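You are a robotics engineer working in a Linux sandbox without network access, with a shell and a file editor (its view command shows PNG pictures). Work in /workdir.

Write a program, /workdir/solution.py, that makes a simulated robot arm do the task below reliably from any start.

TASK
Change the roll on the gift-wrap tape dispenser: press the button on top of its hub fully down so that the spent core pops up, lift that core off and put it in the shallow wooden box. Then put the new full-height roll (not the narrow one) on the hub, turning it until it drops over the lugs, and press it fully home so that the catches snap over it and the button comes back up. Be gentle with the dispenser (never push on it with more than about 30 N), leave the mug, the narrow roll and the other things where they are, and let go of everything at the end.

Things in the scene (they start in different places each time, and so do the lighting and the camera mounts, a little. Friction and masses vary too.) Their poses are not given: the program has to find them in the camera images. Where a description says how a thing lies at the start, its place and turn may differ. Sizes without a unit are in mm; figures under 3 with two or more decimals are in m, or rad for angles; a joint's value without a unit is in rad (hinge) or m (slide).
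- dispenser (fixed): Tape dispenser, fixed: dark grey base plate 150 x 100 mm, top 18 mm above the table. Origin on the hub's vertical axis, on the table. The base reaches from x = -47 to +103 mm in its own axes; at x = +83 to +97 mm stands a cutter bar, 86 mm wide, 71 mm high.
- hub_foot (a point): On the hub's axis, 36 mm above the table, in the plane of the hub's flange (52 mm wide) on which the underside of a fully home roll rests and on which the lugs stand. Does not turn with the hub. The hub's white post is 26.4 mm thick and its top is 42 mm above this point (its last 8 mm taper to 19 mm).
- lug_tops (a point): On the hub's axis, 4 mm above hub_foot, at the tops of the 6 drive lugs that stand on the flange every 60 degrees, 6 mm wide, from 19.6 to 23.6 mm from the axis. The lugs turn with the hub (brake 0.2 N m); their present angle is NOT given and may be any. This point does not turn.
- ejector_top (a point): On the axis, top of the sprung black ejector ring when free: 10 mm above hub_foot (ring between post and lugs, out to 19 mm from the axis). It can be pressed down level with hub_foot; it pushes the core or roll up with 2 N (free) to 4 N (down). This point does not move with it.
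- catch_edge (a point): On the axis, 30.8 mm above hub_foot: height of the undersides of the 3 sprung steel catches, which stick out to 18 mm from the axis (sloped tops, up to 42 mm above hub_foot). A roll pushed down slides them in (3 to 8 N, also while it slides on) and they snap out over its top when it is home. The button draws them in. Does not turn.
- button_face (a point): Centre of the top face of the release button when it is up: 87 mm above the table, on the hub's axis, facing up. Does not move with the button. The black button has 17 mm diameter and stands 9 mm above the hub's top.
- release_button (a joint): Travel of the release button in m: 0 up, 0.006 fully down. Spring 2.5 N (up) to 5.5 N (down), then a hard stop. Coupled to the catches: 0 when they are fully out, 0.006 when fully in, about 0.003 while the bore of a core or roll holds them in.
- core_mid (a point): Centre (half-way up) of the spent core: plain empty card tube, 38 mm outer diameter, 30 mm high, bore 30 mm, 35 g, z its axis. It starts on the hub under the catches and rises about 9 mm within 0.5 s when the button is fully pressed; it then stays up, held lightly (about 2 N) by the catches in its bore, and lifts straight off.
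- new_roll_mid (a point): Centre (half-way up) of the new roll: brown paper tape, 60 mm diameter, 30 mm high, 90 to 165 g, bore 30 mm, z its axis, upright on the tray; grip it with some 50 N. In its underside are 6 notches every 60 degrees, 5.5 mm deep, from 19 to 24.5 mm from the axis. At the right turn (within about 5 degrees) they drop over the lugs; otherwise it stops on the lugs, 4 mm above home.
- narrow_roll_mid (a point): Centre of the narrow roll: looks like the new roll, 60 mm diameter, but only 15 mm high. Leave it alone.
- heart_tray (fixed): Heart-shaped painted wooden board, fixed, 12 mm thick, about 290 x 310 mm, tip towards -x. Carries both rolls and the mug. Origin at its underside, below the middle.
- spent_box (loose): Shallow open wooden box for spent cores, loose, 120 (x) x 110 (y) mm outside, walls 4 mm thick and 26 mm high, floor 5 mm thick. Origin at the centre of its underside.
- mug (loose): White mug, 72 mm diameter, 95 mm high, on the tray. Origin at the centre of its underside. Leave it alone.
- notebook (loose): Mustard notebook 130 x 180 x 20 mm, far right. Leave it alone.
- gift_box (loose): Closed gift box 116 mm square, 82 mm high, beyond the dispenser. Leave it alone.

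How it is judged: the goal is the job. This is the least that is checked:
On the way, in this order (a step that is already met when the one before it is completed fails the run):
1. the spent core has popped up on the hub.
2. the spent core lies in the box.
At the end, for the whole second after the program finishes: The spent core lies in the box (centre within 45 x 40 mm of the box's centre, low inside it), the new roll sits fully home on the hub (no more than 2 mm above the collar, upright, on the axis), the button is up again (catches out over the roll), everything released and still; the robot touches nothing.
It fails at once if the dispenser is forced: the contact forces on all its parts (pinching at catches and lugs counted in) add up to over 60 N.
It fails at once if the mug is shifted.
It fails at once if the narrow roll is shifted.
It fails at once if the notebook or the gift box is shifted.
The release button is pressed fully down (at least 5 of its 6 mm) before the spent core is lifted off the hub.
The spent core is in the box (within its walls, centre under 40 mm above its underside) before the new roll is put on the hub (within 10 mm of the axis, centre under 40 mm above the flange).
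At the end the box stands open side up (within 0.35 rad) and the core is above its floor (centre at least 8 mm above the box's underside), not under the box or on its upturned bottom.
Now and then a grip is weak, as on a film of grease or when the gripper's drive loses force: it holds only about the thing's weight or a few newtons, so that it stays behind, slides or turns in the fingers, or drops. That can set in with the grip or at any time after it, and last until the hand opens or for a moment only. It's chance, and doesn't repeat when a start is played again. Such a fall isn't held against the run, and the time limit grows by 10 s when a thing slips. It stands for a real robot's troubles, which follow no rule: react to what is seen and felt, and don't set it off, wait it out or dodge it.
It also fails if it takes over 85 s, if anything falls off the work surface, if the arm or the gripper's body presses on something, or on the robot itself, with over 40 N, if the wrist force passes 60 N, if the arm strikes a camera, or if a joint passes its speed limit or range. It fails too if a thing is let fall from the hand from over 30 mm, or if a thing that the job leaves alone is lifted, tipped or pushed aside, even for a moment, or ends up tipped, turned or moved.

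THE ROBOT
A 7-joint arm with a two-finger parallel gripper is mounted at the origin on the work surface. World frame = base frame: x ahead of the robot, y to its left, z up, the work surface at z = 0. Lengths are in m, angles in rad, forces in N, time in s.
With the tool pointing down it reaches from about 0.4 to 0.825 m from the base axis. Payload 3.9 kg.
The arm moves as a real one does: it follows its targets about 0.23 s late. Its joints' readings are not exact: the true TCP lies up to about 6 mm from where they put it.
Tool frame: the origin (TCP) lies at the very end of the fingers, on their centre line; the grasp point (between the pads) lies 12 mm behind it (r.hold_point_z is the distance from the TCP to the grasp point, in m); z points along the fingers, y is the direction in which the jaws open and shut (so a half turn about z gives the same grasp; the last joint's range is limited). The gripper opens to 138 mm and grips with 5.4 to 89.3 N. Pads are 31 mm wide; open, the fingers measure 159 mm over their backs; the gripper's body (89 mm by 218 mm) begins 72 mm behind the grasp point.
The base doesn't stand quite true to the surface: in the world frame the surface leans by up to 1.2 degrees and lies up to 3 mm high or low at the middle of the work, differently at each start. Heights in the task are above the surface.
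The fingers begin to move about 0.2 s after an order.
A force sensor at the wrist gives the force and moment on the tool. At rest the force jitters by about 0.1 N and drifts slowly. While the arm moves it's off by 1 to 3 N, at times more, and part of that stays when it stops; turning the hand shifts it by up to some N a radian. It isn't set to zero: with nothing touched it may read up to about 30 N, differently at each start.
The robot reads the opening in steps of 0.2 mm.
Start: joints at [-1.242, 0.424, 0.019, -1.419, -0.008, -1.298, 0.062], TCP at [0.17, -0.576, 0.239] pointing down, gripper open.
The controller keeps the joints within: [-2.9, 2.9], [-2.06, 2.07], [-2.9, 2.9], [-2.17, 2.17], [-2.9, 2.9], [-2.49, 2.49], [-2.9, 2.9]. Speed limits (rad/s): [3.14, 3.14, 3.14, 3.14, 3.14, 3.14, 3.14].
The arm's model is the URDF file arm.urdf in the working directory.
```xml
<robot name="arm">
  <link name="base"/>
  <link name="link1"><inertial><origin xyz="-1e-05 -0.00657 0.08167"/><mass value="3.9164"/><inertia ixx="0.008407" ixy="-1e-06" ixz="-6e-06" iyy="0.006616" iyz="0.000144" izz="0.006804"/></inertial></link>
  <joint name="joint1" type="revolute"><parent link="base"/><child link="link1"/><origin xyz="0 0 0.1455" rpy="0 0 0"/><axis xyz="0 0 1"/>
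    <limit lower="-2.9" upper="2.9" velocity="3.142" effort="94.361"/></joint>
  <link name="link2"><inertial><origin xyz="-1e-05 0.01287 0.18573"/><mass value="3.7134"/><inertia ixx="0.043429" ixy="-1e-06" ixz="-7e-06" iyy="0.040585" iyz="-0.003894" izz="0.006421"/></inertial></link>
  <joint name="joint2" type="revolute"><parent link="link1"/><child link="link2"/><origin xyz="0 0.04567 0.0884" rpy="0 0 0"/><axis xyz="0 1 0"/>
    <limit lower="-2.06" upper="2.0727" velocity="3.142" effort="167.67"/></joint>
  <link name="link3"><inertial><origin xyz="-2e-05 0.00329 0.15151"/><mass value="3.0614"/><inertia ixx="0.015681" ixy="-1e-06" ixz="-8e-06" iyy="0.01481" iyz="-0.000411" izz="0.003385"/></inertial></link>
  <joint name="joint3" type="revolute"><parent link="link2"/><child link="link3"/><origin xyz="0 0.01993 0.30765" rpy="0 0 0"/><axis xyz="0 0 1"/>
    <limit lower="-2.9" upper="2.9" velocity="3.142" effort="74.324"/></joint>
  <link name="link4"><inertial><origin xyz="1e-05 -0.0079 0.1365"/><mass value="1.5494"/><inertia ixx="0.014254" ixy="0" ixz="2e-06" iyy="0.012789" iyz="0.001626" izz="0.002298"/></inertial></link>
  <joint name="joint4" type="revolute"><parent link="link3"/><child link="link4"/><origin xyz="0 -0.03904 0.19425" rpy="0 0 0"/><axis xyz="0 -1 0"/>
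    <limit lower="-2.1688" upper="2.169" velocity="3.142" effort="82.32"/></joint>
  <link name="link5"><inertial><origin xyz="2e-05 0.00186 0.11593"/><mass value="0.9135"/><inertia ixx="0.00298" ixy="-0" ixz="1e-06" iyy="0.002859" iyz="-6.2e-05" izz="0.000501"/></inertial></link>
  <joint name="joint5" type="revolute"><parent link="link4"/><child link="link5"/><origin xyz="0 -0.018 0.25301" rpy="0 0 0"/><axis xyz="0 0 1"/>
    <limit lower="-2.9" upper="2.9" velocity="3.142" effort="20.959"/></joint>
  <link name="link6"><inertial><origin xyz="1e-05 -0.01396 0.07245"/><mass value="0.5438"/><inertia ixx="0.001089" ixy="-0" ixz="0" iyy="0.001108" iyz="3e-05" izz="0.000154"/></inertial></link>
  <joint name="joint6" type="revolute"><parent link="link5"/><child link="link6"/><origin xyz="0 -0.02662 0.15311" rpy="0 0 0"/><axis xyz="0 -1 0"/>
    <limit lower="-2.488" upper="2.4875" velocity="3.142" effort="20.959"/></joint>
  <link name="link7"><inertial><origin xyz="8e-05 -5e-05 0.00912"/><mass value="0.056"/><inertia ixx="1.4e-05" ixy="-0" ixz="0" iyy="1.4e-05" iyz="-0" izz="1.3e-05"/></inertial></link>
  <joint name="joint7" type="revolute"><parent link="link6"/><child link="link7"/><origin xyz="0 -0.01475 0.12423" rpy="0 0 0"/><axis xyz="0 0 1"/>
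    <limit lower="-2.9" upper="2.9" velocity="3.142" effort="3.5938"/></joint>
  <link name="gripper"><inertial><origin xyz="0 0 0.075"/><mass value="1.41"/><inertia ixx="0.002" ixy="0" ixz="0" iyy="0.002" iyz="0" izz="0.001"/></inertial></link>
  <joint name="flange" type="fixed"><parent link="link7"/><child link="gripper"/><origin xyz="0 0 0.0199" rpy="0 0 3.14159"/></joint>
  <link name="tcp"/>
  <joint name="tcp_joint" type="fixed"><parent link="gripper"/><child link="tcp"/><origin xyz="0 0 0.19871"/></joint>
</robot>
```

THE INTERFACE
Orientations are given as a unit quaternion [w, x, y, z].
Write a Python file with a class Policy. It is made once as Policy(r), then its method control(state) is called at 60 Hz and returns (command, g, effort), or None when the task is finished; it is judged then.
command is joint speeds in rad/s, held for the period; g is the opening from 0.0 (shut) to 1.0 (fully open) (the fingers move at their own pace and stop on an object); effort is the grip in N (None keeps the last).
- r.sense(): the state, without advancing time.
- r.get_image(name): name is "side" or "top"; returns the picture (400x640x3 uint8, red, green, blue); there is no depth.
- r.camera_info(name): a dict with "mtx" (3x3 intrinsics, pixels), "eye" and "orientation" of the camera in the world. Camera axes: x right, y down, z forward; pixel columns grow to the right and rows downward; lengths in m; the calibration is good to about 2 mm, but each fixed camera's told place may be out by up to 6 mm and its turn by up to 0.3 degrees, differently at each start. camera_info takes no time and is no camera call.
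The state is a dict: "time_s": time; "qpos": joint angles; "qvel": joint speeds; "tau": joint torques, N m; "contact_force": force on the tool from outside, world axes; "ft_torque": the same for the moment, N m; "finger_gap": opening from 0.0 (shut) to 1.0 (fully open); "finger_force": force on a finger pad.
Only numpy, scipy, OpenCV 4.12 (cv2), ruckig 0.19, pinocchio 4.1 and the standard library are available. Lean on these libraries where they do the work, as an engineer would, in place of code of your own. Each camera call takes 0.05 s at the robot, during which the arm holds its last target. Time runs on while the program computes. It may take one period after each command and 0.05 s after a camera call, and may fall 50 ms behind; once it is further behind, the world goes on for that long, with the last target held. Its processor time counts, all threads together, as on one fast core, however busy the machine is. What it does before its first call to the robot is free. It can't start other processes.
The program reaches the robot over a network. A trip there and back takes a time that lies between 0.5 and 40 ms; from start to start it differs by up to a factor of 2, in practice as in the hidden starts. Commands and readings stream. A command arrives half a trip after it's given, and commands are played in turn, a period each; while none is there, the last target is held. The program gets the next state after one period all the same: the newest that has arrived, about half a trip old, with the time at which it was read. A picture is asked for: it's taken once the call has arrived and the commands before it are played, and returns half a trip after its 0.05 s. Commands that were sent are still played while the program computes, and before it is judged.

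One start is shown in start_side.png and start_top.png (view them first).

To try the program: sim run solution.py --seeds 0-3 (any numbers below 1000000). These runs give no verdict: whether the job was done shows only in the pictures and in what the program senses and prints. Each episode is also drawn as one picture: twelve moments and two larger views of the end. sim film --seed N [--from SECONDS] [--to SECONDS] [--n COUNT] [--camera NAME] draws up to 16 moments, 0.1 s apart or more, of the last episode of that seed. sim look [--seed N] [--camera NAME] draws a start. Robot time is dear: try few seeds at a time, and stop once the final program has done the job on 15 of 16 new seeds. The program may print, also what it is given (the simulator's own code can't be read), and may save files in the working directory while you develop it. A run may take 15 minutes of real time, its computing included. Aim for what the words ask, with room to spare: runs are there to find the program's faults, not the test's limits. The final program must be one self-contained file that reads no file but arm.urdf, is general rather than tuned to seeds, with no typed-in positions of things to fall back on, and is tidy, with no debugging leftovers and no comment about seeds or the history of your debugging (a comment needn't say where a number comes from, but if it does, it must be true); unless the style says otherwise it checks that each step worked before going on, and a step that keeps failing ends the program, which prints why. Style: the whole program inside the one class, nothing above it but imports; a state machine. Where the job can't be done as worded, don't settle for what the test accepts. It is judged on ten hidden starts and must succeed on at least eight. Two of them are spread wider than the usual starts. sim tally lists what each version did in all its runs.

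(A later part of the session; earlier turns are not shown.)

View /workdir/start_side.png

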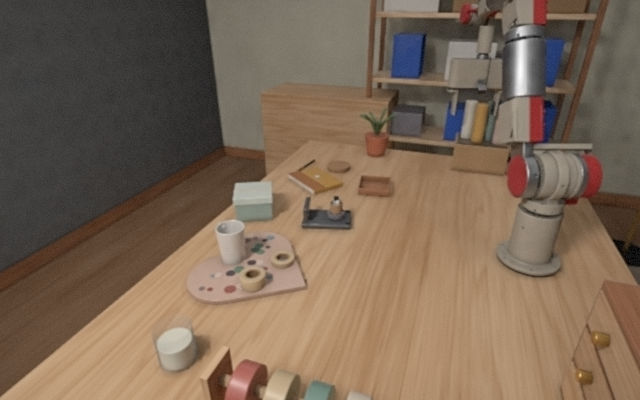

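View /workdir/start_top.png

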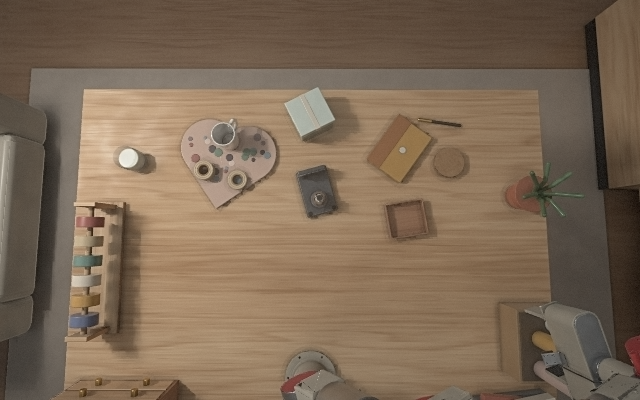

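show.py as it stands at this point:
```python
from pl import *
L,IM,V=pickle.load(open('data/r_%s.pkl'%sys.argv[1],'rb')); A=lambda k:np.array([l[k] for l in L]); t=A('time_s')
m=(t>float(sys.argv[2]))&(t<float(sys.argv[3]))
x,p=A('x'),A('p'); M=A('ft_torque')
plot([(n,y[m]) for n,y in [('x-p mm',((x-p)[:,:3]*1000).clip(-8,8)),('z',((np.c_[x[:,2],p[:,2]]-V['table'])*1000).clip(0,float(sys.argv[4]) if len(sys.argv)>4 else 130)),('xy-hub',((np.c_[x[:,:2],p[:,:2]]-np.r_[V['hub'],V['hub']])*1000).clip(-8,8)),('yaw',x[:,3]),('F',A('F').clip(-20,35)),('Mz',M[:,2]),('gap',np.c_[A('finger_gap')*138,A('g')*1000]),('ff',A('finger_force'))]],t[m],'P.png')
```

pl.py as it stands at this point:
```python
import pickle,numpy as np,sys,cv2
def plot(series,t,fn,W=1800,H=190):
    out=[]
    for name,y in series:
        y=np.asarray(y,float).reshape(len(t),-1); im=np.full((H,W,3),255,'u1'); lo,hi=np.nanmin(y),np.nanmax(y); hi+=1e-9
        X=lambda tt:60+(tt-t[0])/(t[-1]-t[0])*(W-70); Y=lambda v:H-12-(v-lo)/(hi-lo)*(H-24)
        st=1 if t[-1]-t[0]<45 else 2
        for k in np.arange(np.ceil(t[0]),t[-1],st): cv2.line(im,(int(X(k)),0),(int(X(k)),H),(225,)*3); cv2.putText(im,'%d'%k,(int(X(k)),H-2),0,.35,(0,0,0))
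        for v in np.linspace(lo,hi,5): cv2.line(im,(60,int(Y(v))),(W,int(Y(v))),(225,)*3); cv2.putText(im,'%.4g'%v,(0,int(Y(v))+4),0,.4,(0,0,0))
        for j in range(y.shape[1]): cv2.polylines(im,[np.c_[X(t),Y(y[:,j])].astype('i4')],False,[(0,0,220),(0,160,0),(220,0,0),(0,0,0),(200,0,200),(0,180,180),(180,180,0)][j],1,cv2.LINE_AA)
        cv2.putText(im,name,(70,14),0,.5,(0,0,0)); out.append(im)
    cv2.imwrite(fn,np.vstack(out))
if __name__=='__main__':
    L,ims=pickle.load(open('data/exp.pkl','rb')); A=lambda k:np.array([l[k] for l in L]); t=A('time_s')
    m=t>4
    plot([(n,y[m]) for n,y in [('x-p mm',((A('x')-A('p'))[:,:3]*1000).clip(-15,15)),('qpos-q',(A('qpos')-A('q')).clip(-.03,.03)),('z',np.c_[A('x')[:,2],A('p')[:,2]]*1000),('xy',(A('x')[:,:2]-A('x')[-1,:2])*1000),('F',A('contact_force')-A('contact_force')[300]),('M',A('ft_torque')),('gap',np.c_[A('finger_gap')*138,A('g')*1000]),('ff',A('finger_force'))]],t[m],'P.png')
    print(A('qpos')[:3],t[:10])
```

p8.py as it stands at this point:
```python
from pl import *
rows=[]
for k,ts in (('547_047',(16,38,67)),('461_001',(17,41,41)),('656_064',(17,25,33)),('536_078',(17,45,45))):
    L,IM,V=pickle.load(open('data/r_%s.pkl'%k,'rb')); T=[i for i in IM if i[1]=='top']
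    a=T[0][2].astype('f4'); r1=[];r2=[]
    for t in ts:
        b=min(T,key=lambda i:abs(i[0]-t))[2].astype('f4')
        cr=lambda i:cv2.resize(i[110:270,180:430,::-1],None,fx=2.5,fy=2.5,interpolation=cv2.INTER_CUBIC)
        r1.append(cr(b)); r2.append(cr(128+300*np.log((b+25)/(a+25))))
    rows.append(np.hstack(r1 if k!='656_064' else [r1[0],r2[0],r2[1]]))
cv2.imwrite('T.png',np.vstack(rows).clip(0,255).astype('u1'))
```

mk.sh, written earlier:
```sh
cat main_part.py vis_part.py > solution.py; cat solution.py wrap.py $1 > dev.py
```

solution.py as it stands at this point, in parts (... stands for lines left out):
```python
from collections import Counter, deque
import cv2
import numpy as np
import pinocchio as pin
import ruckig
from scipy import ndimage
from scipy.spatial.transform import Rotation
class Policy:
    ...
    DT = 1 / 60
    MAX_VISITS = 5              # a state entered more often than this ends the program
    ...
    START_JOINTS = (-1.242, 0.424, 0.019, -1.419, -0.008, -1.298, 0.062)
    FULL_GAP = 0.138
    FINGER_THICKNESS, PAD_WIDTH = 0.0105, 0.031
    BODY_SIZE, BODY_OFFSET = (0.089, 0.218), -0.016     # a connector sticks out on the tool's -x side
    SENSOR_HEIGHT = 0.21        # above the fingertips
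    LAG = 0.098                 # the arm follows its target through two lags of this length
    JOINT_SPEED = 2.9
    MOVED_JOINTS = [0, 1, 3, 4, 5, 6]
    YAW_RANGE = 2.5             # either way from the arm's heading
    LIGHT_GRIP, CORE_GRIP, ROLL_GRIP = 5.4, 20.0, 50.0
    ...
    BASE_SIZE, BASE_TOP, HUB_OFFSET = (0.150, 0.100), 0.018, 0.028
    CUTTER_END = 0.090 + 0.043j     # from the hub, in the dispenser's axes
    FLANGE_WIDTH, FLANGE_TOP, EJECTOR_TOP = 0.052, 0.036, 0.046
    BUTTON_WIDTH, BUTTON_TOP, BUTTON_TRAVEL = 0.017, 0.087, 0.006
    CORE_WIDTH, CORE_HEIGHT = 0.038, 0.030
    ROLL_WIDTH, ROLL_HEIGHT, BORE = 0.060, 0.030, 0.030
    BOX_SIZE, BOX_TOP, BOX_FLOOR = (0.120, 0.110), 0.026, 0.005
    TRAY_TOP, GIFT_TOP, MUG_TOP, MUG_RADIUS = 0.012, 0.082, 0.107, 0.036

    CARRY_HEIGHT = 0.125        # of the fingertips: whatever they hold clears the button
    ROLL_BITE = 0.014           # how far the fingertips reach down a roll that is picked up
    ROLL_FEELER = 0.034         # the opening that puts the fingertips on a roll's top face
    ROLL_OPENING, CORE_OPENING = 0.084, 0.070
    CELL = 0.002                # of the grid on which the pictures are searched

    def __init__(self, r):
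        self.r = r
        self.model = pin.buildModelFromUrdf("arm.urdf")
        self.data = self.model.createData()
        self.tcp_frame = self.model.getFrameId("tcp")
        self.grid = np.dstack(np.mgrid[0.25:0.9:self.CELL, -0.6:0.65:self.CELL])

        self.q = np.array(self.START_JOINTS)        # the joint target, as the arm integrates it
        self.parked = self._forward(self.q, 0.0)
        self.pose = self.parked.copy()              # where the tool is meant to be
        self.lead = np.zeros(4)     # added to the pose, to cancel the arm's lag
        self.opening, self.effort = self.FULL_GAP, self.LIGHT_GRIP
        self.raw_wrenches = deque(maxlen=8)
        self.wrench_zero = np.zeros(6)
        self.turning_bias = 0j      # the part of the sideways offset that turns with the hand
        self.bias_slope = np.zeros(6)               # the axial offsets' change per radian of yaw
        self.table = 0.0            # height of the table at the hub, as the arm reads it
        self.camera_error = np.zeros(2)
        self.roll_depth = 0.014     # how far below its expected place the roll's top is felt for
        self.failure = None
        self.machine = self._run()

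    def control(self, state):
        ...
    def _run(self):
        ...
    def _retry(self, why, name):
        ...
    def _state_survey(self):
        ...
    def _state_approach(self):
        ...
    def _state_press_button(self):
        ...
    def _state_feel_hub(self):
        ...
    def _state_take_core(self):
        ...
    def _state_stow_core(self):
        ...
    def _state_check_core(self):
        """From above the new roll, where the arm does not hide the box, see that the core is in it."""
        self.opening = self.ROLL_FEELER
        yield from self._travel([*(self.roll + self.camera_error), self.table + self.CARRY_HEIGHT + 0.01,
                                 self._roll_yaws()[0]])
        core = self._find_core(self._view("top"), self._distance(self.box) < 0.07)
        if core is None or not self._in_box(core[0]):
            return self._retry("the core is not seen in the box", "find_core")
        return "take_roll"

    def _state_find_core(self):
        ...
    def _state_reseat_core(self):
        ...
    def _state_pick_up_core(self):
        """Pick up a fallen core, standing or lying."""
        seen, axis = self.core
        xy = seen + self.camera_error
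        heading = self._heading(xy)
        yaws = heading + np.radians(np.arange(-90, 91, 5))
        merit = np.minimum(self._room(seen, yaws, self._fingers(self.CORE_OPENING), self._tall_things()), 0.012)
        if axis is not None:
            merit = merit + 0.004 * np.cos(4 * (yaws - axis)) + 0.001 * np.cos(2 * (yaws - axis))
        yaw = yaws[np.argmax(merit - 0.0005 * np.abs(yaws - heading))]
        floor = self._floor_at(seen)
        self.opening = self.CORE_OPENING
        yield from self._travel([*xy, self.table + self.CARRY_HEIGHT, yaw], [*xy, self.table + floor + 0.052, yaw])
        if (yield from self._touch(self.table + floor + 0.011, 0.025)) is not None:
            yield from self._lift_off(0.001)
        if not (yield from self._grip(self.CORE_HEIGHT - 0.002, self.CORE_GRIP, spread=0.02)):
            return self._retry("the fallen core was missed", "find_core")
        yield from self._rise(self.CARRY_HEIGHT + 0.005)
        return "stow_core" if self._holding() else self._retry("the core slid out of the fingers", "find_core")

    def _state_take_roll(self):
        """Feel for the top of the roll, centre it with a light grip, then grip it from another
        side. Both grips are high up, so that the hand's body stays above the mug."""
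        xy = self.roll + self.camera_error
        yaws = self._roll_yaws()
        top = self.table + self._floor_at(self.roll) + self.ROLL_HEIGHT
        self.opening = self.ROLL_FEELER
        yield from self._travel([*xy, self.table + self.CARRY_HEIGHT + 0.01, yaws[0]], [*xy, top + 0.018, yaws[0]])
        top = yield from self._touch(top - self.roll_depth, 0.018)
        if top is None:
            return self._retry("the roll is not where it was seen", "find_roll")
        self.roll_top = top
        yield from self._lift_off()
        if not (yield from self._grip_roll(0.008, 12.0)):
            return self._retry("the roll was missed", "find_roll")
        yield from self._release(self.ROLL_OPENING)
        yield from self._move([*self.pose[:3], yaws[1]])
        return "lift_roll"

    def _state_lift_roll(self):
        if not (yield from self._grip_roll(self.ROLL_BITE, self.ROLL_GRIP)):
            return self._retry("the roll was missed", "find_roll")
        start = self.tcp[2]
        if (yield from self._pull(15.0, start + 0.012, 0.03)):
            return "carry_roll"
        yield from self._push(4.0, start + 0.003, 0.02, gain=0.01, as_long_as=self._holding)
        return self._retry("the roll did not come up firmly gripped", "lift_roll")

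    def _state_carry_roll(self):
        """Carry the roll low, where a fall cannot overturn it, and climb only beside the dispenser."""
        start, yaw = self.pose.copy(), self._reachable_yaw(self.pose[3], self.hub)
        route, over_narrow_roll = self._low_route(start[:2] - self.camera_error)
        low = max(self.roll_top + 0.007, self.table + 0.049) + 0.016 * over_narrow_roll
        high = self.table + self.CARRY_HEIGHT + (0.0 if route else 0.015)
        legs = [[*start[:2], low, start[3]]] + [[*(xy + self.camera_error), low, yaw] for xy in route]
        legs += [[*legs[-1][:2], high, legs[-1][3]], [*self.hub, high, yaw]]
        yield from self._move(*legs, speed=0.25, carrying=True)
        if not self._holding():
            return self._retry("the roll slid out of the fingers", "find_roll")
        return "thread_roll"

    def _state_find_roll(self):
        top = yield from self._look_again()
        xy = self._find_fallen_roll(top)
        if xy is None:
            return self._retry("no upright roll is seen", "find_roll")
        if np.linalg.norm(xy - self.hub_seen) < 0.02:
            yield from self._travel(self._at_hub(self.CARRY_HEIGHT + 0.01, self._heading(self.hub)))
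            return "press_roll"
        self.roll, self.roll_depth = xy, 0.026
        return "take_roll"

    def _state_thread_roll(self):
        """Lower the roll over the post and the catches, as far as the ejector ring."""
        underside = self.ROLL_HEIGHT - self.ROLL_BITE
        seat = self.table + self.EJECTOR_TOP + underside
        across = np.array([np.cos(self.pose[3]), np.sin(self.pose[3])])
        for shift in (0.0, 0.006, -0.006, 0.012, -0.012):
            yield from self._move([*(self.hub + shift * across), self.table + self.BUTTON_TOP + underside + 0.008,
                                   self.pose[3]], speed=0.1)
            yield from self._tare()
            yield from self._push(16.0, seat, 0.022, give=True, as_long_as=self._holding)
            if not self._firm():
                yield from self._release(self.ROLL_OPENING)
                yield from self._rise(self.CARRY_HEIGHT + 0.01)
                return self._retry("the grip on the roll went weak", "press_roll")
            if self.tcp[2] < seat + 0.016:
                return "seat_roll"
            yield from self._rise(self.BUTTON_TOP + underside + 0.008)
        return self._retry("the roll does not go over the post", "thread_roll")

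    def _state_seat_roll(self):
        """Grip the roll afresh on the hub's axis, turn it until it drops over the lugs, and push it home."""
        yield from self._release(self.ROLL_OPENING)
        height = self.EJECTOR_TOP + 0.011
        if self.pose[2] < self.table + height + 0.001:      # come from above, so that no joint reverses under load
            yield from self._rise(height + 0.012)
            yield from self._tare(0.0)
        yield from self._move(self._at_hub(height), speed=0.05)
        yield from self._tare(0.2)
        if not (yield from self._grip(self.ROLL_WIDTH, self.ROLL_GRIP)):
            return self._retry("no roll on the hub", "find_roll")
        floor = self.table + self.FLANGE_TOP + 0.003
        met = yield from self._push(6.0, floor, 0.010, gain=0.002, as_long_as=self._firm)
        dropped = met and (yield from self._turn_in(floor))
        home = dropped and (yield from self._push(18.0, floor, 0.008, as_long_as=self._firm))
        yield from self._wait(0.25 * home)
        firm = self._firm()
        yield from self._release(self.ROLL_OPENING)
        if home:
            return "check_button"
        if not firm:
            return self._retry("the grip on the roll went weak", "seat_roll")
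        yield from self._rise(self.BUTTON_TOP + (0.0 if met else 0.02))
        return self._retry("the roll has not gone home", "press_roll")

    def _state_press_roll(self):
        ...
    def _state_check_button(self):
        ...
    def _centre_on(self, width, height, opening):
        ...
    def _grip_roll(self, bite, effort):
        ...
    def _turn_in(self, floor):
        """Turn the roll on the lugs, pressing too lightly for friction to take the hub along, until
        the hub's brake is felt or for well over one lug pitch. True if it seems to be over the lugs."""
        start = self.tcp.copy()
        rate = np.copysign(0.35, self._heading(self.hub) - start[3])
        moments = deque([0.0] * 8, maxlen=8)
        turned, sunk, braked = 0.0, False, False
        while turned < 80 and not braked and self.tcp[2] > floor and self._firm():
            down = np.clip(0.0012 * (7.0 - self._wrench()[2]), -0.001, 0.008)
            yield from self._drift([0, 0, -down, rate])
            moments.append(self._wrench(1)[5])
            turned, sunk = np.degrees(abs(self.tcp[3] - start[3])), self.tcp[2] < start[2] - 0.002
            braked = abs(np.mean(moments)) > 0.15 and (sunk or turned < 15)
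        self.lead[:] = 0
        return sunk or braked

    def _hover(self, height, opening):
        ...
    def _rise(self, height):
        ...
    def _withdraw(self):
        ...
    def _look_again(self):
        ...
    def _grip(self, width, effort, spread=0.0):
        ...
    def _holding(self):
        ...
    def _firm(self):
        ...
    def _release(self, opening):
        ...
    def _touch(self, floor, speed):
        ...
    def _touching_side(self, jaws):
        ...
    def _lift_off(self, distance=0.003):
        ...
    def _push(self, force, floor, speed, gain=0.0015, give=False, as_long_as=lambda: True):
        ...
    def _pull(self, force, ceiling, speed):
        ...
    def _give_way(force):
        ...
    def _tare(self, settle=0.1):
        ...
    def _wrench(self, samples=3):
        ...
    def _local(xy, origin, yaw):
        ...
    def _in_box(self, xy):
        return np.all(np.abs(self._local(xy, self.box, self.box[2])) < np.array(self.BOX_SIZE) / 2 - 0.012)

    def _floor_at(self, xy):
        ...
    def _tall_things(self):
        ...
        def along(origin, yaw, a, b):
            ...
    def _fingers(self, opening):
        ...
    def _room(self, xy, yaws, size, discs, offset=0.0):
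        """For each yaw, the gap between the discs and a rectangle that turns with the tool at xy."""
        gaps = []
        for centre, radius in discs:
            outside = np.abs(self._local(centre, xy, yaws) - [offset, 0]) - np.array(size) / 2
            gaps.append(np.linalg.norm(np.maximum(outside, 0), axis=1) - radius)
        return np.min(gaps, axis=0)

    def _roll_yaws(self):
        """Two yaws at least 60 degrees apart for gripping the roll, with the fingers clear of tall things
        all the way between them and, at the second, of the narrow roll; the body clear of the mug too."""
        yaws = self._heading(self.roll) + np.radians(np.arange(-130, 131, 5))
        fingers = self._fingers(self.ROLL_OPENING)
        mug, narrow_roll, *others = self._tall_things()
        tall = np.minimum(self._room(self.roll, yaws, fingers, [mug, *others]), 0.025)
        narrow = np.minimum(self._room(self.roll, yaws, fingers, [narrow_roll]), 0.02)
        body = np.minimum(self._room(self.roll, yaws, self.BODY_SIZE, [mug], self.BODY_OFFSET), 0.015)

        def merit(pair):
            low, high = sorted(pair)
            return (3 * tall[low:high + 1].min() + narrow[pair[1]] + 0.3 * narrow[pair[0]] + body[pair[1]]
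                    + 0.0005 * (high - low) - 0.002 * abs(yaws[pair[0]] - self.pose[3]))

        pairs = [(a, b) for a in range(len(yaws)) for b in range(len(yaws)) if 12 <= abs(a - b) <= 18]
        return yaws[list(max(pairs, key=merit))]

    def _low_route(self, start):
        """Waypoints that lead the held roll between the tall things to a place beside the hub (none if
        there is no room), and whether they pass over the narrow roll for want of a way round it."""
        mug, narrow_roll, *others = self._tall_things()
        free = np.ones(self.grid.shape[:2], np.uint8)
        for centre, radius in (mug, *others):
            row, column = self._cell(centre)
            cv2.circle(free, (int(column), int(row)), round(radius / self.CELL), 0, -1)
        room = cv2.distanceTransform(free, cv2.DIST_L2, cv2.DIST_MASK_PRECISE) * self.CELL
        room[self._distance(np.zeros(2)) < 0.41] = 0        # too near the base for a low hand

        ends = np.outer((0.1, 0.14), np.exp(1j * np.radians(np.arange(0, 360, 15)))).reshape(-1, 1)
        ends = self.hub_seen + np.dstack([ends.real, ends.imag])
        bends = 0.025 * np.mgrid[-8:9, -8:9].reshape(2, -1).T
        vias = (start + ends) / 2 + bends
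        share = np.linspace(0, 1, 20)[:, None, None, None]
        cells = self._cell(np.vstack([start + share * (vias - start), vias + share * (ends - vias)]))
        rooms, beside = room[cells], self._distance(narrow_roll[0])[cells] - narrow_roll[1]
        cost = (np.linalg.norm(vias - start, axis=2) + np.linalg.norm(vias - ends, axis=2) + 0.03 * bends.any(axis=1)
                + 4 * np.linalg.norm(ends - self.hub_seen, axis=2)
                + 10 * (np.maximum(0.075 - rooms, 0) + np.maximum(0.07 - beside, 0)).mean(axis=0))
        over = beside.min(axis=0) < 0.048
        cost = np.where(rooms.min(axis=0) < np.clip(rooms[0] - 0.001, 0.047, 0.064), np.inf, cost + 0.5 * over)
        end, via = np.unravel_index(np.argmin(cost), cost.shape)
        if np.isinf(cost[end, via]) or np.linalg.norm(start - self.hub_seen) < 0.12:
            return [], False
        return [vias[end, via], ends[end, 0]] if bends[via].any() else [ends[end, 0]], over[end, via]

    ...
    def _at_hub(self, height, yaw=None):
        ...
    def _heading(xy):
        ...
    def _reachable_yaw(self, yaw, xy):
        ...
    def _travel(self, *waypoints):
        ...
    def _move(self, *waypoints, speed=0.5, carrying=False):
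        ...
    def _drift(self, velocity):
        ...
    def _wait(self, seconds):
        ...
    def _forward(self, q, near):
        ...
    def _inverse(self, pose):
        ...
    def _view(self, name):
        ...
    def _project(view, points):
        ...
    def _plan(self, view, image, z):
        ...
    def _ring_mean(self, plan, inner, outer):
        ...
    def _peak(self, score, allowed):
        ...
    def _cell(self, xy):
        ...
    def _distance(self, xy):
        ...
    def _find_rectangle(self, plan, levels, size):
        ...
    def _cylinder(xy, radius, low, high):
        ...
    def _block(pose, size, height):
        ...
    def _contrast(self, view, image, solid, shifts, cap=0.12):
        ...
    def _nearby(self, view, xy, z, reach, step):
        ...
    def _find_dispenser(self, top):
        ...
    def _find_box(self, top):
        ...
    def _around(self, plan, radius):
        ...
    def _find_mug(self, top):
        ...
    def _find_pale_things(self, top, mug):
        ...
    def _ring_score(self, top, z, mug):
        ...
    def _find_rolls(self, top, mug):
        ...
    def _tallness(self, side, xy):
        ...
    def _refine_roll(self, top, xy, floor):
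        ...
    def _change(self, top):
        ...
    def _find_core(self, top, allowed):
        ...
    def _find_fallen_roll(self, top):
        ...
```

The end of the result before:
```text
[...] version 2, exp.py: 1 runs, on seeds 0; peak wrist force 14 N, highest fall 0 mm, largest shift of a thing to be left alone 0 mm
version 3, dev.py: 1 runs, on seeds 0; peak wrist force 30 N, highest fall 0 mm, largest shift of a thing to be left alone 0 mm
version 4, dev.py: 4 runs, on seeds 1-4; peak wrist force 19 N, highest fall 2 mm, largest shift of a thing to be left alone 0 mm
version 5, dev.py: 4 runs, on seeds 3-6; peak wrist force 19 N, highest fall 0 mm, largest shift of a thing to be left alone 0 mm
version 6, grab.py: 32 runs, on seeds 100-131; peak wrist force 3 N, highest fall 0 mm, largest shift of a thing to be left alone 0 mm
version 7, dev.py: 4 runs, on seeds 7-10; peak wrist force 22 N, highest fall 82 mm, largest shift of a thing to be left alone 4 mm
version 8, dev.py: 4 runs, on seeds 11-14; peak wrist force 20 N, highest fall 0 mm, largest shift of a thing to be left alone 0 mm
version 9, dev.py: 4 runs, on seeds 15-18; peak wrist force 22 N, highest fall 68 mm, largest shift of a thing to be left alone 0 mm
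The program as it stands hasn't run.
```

```bash
cd /workdir; python3 show.py 471_029 37 57 80; cp P.png P1.png;  python3 show.py 514_014 56 76 100; cat > p8.py <<'E'
from pl import *
L,IM,V=pickle.load(open('data/r_471_029.pkl','rb')); T=[i for i in IM if i[1]=='top']
cv2.imwrite('T.png',np.hstack([cv2.resize(T[k][2][150:290,150:270,::-1],None,fx=5,fy=5,interpolation=cv2.INTER_CUBIC) for k in (0,4,-1)]))
E
python3 p8.py; sim film --seed 18 --from 33 --to 44 --n 4
```

View /workdir/P1.png

View /workdir/P.png

View /workdir/pics/film_70_18.png

```text
picture: /workdir/pics/part_0_18.png
```

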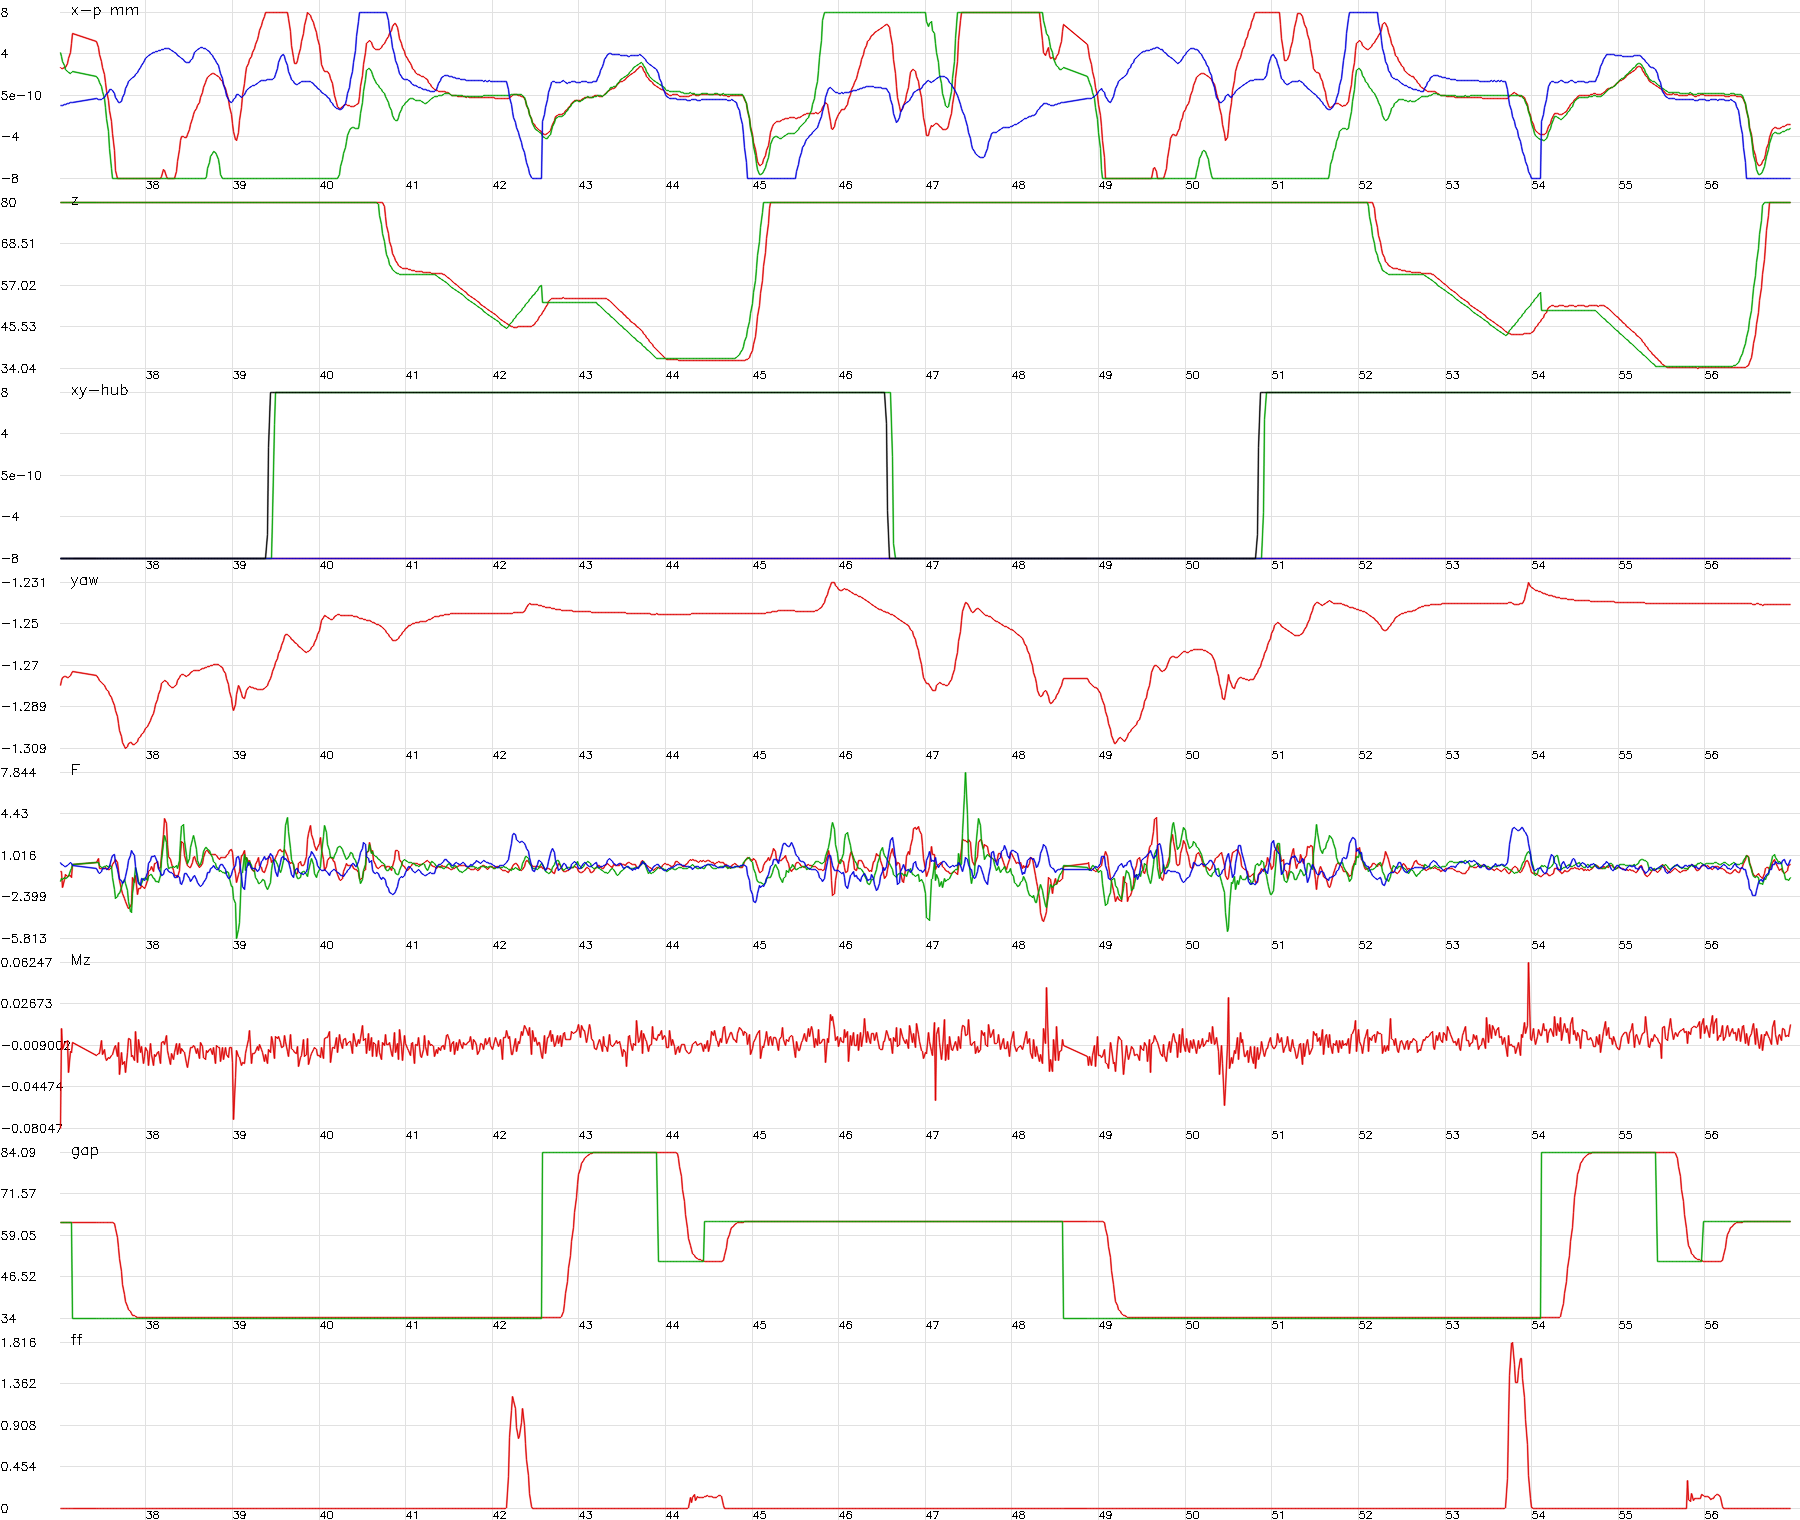

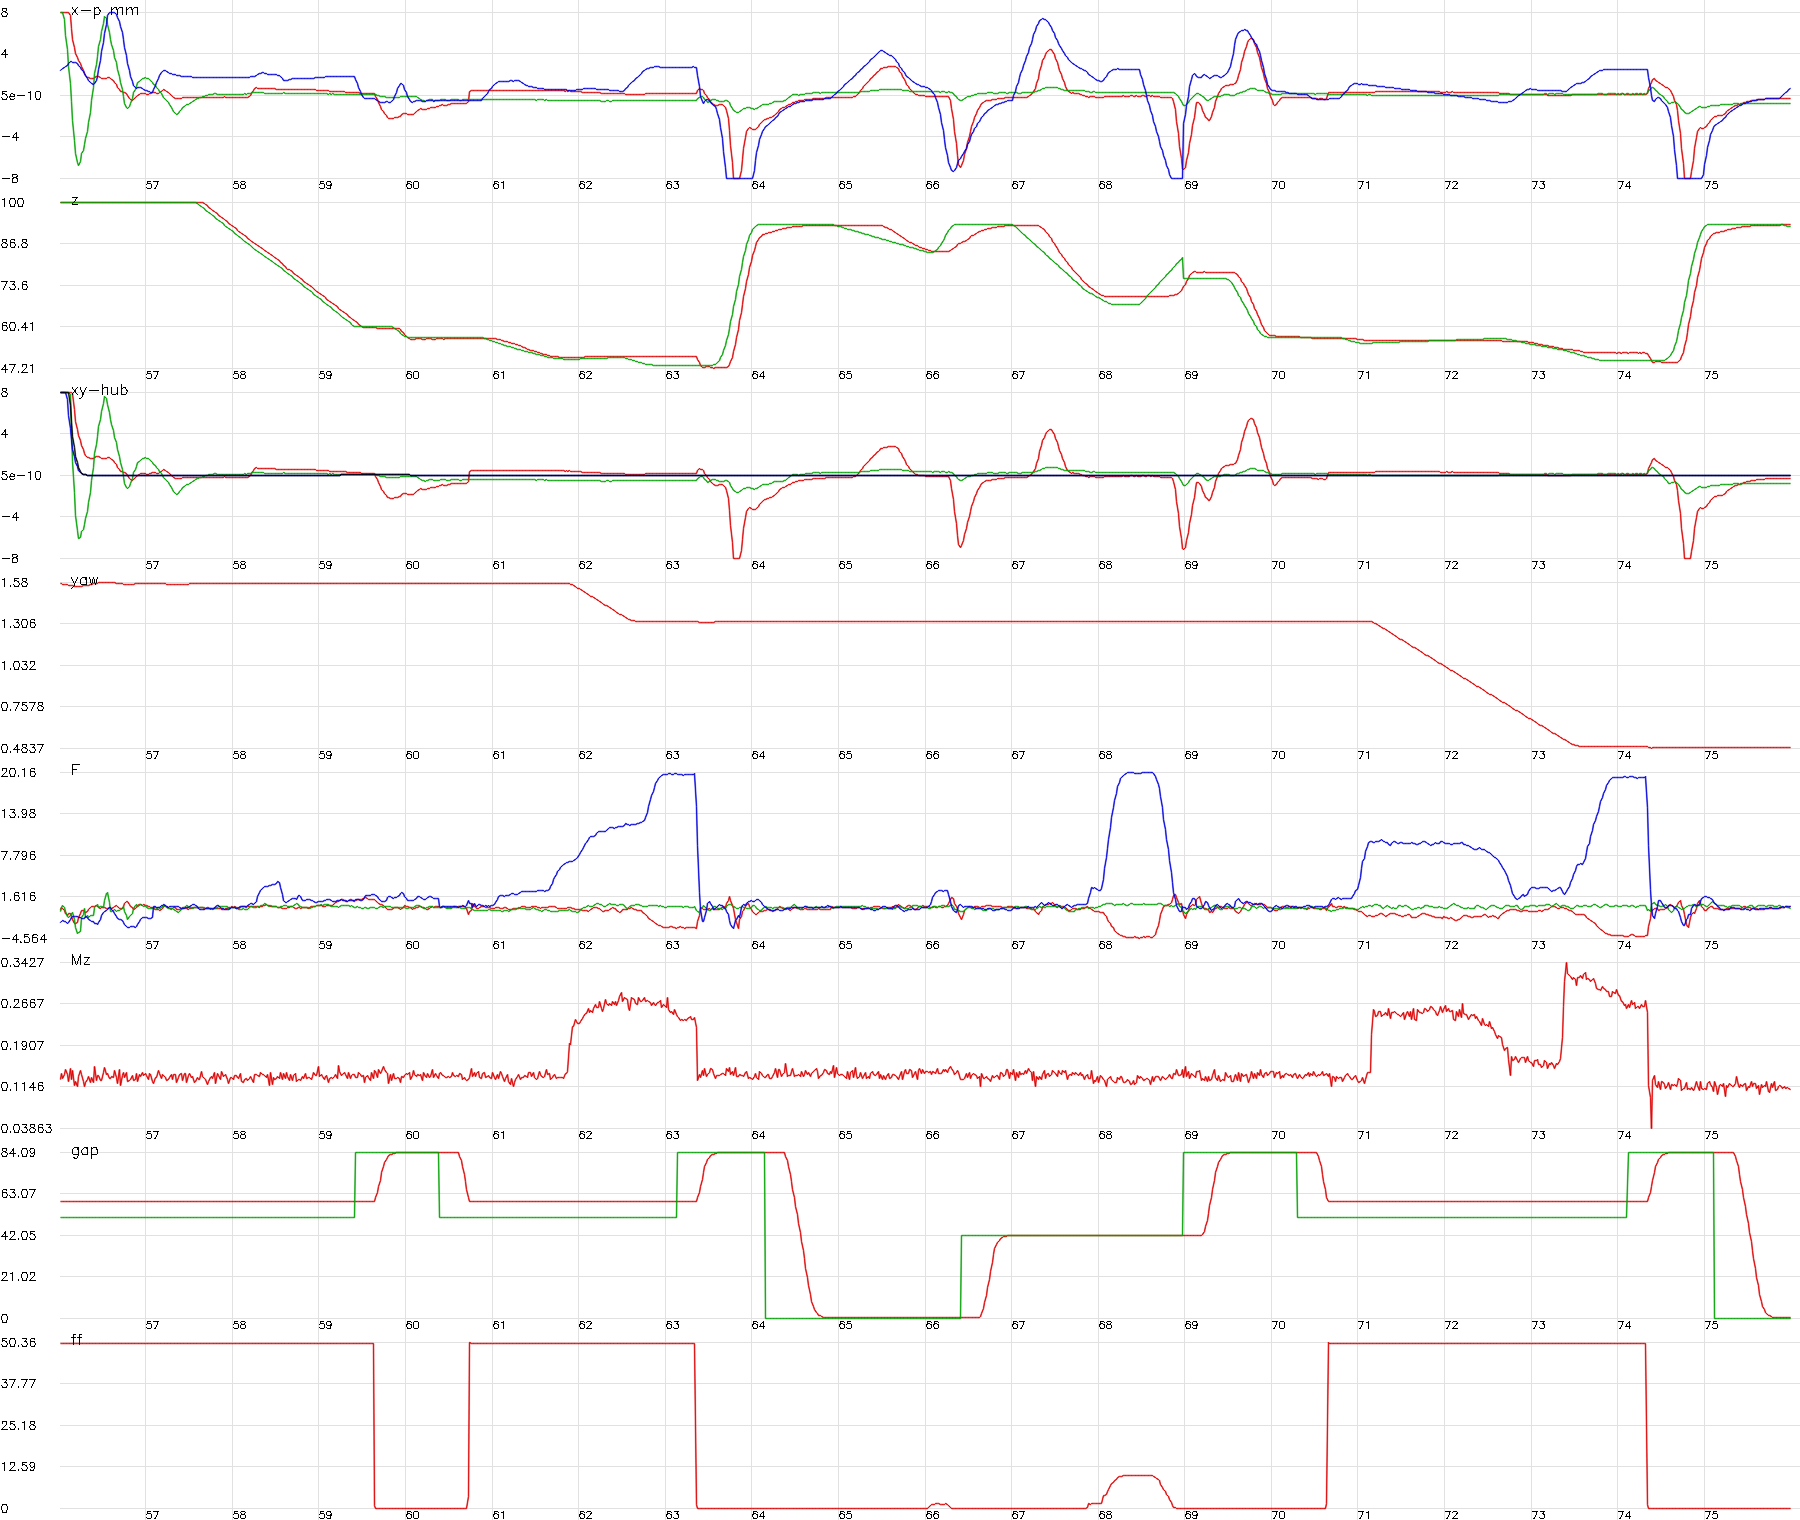

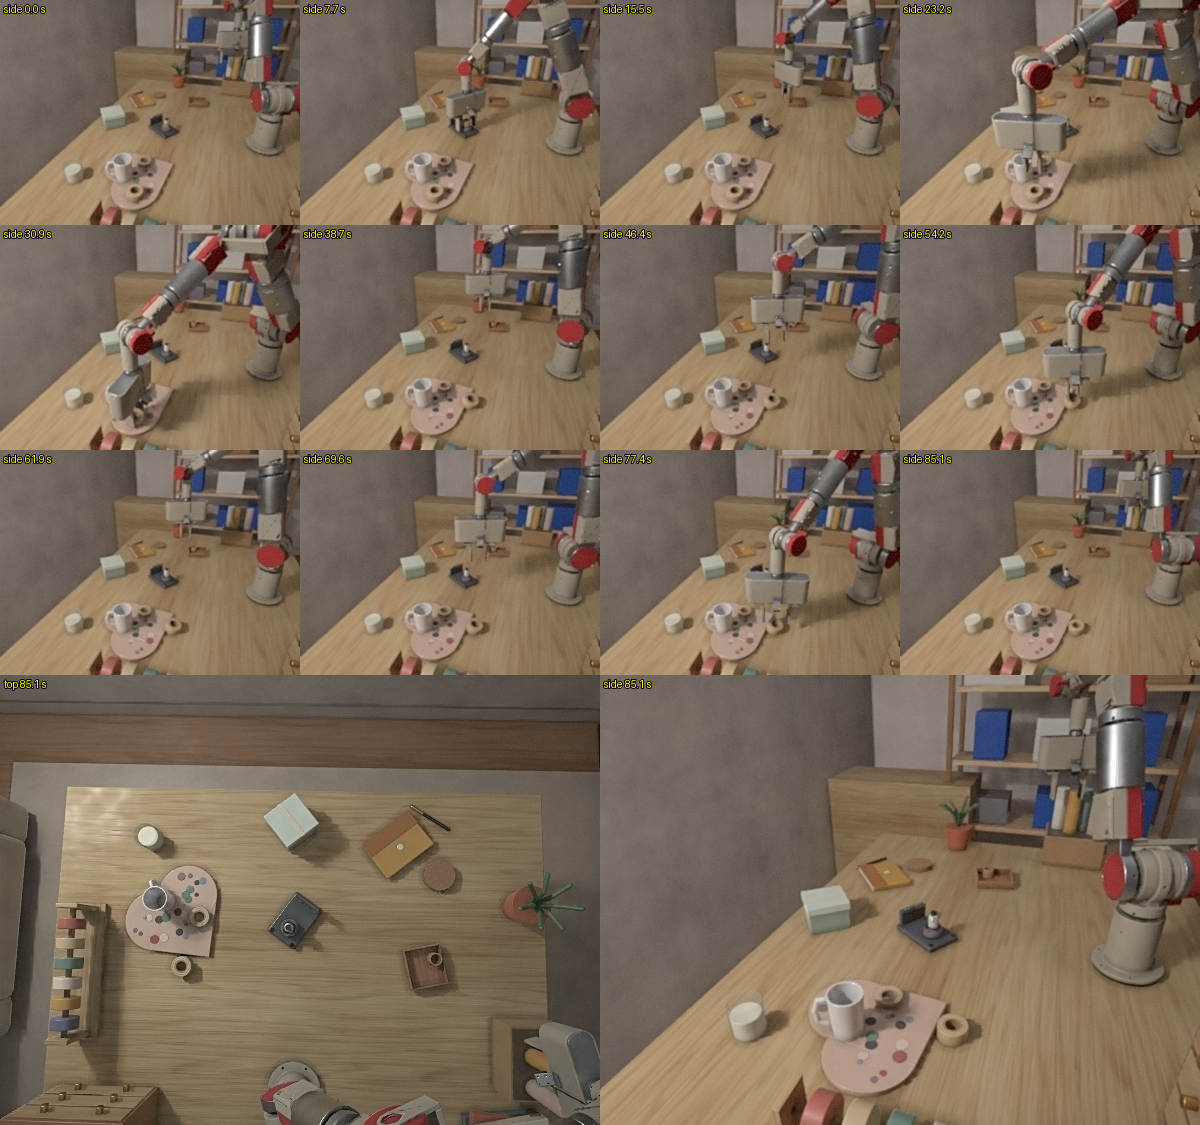

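```bash
cd /workdir; python3 - <<'E'
s=open('main_part.py').read()
def rep(a,b,new):
    global s
    i=s.index(a); j=s.index(b,i); s=s[:i]+new+s[j:]
def sub(a,b):
    global s
    assert a in s,a
    s=s.replace(a,b)
sub("        self.roll_depth = 0.014     # how far below its expected place the roll's top is felt for\n","        self.roll_fell = False\n")
sub("self.roll, self.roll_depth = xy, 0.026","self.roll, self.roll_fell = xy, True")
sub("top - self.roll_depth","top - (0.026 if self.roll_fell else 0.014)")
sub("    ROLL_BITE = 0.014           # how far the fingertips reach down a roll that is picked up\n","    SHALLOW_BITES = (0.008, 0.014)      # how far the fingertips reach down the roll in its two grips,\n    DEEP_BITES = (0.019, 0.022)         # and down a fallen one, which may lean on an edge\n")
sub("        yaws = self._roll_yaws()\n","        yaws, roomy = self._roll_yaws()\n        first_bite, self.bite = self.DEEP_BITES if self.roll_fell and roomy else self.SHALLOW_BITES\n")
sub("self._roll_yaws()[0]])","self._roll_yaws()[0][0]])")
sub("self._grip_roll(0.008, 12.0)","self._grip_roll(first_bite, 12.0)")
sub("self.ROLL_BITE","self.bite")
sub("low = max(self.roll_top + 0.007, self.table + 0.049) + 0.016 * over_narrow_roll","low = max(self.roll_top + 0.007, self.table + self.LOW_CARRY_HEIGHT) + 0.016 * over_narrow_roll")
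sub("    SHALLOW_BITES =","    LOW_CARRY_HEIGHT = 0.049    # of the fingertips: the roll clears the tray and the base plate\n    SHALLOW_BITES =")
rep('    def _roll_yaws','    def _low_route','''    def _roll_yaws(self):
        """Two yaws at least 60 degrees apart for gripping the roll, with the hand as clear as can be of
        the things around it, and whether there is room to turn between them with the hand low."""
        yaws = self._heading(self.roll) + np.radians(np.arange(-130, 131, 5))
        fingers = self._fingers(self.ROLL_OPENING)
        mug, narrow_roll, *others = self._tall_things()
        tall = np.minimum(self._room(self.roll, yaws, fingers, [mug, *others]), 0.025)
        narrow = np.minimum(self._room(self.roll, yaws, fingers, [narrow_roll]), 0.02)
        body = np.minimum(self._room(self.roll, yaws, self.BODY_SIZE, [mug], self.BODY_OFFSET), 0.015)

        def least(room, pair):
            return room[min(pair):max(pair) + 1].min()

        def low_room(pair):
            return min(least(body, pair), least(narrow, pair))

        def merit(pair):
            first, second = pair
            return (3 * least(tall, pair) + narrow[second] + 0.3 * narrow[first] + body[second]
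                    + 2 * self.roll_fell * low_room(pair)
                    + 0.0005 * abs(second - first) - 0.002 * abs(yaws[first] - self.pose[3]))

        best = max(((a, b) for a in range(len(yaws)) for b in range(len(yaws)) if 12 <= abs(a - b) <= 18), key=merit)
        return yaws[list(best)], low_room(best) > 0.01

''')
sub('''        if axis is not None:
''','''        mug = [(self.mug, self.MUG_RADIUS)]
        merit += np.minimum(self._room(seen, yaws, self.BODY_SIZE, mug, self.BODY_OFFSET), 0.015)
        if axis is not None:
''')
sub("merit = merit + 0.004 * np.cos(4","merit += 0.004 * np.cos(4")
sub("np.array(self.BOX_SIZE) / 2 - 0.012","np.array(self.BOX_SIZE) / 2 - 0.016")
sub('''            if not self._firm():
                yield from self._release(self.ROLL_OPENING)
                yield from self._rise(self.CARRY_HEIGHT + 0.01)
                return self._retry("the grip on the roll went weak", "press_roll")
            if self.tcp[2] < seat + 0.016:
                return "seat_roll"
''','''            firm, short = self._firm(), self.tcp[2] - seat
            if firm and short < 0.008:
                return "seat_roll"
            if not firm or short < 0.024:
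                yield from self._release(self.ROLL_OPENING)
                yield from self._rise(self.CARRY_HEIGHT + 0.01)
                return self._retry("the roll jams on the post" if firm else "the grip on the roll went weak",
                                   "press_roll")
''')
sub("self._push(6.0, floor, 0.010, gain=0.002,","self._push(5.0, floor, 0.008, gain=0.002,")
sub("np.clip(0.0012 * (7.0 - self._wrench()[2]), -0.001, 0.008)","np.clip(0.0012 * (6.5 - self._wrench()[2]), -0.002, 0.008)")
sub("braked = abs(np.mean(moments)) > 0.15 and (sunk or turned < 15)","braked = abs(np.mean(moments)) > (0.15 if sunk else 0.18) and (sunk or turned < 15)")
open('main_part.py','w').write(s)
E
sh mk.sh inj.py; sim run dev.py --seeds 18-19
```

```text
seed 18: ran (76.94 s, 0.61 s of it while the program computed)
  peaks (forces smoothed over 0.04 s; joint_speed as a share of its limit): {'wrist_N': 19.53, 'joint_speed': 0.55}
  printed:
    INJECT stow_core 0 1 15.4
    16.7 s: the core slid out of the fingers; next: find_core
    core [ 0.386 -0.406] 0.20004481 1.8325957145940461 0.2669471 0.2648393
    INJECT carry_roll 0 1 31.3
    32.8 s: the roll slid out of the fingers; next: find_roll
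    roll [0.37 0.35] 0.8555573
    63.2 s: the roll does not go over the post; next: thread_roll
    button 7.784834202143043e-05
    471_029 survey@0.0 approach@0.5 press_button@2.8 feel_hub@5.5 take_core@11.5 stow_core@14.3 find_core@16.7 take_roll@19.7 lift_roll@29.0 carry_roll@30.5 find_roll@32.8 take_roll@36.4 lift_roll@46.0 carry_roll@47.4 thread_roll@50.2 thread_roll@63.2 seat_roll@66.8 check_button@72.2 cam err [-1.7 -2.4] table -2.8
seed 19: ran (63.07 s, 0.61 s of it while the program computed)
  peaks (forces smoothed over 0.04 s; joint_speed as a share of its limit): {'wrist_N': 19.39, 'joint_speed': 0.55}
  printed:
    INJECT stow_core 0 2 15.0
    16.2 s: the core slid out of the fingers; next: find_core
    core [ 0.402 -0.29 ] 0.18845236 None 0.2607391 0.2607391
    INJECT carry_roll 0 2 29.7
    31.4 s: the roll slid out of the fingers; next: find_roll
    roll [0.682 0.266] 0.9056511
    button 7.23627370634028e-05
    503_113 survey@0.0 approach@0.5 press_button@2.5 feel_hub@5.4 take_core@11.9 stow_core@14.7 find_core@16.2 take_roll@19.0 lift_roll@27.1 carry_roll@28.6 find_roll@31.4 take_roll@34.2 lift_roll@44.5 carry_roll@46.0 thread_roll@49.4 seat_roll@52.4 check_button@58.4 cam err [-4.5 -3.1] table -5.3
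seed 18 drawn, picture: /workdir/pics/film_72_18.png
seed 19 drawn, picture: /workdir/pics/film_72_19.png
2 run
```

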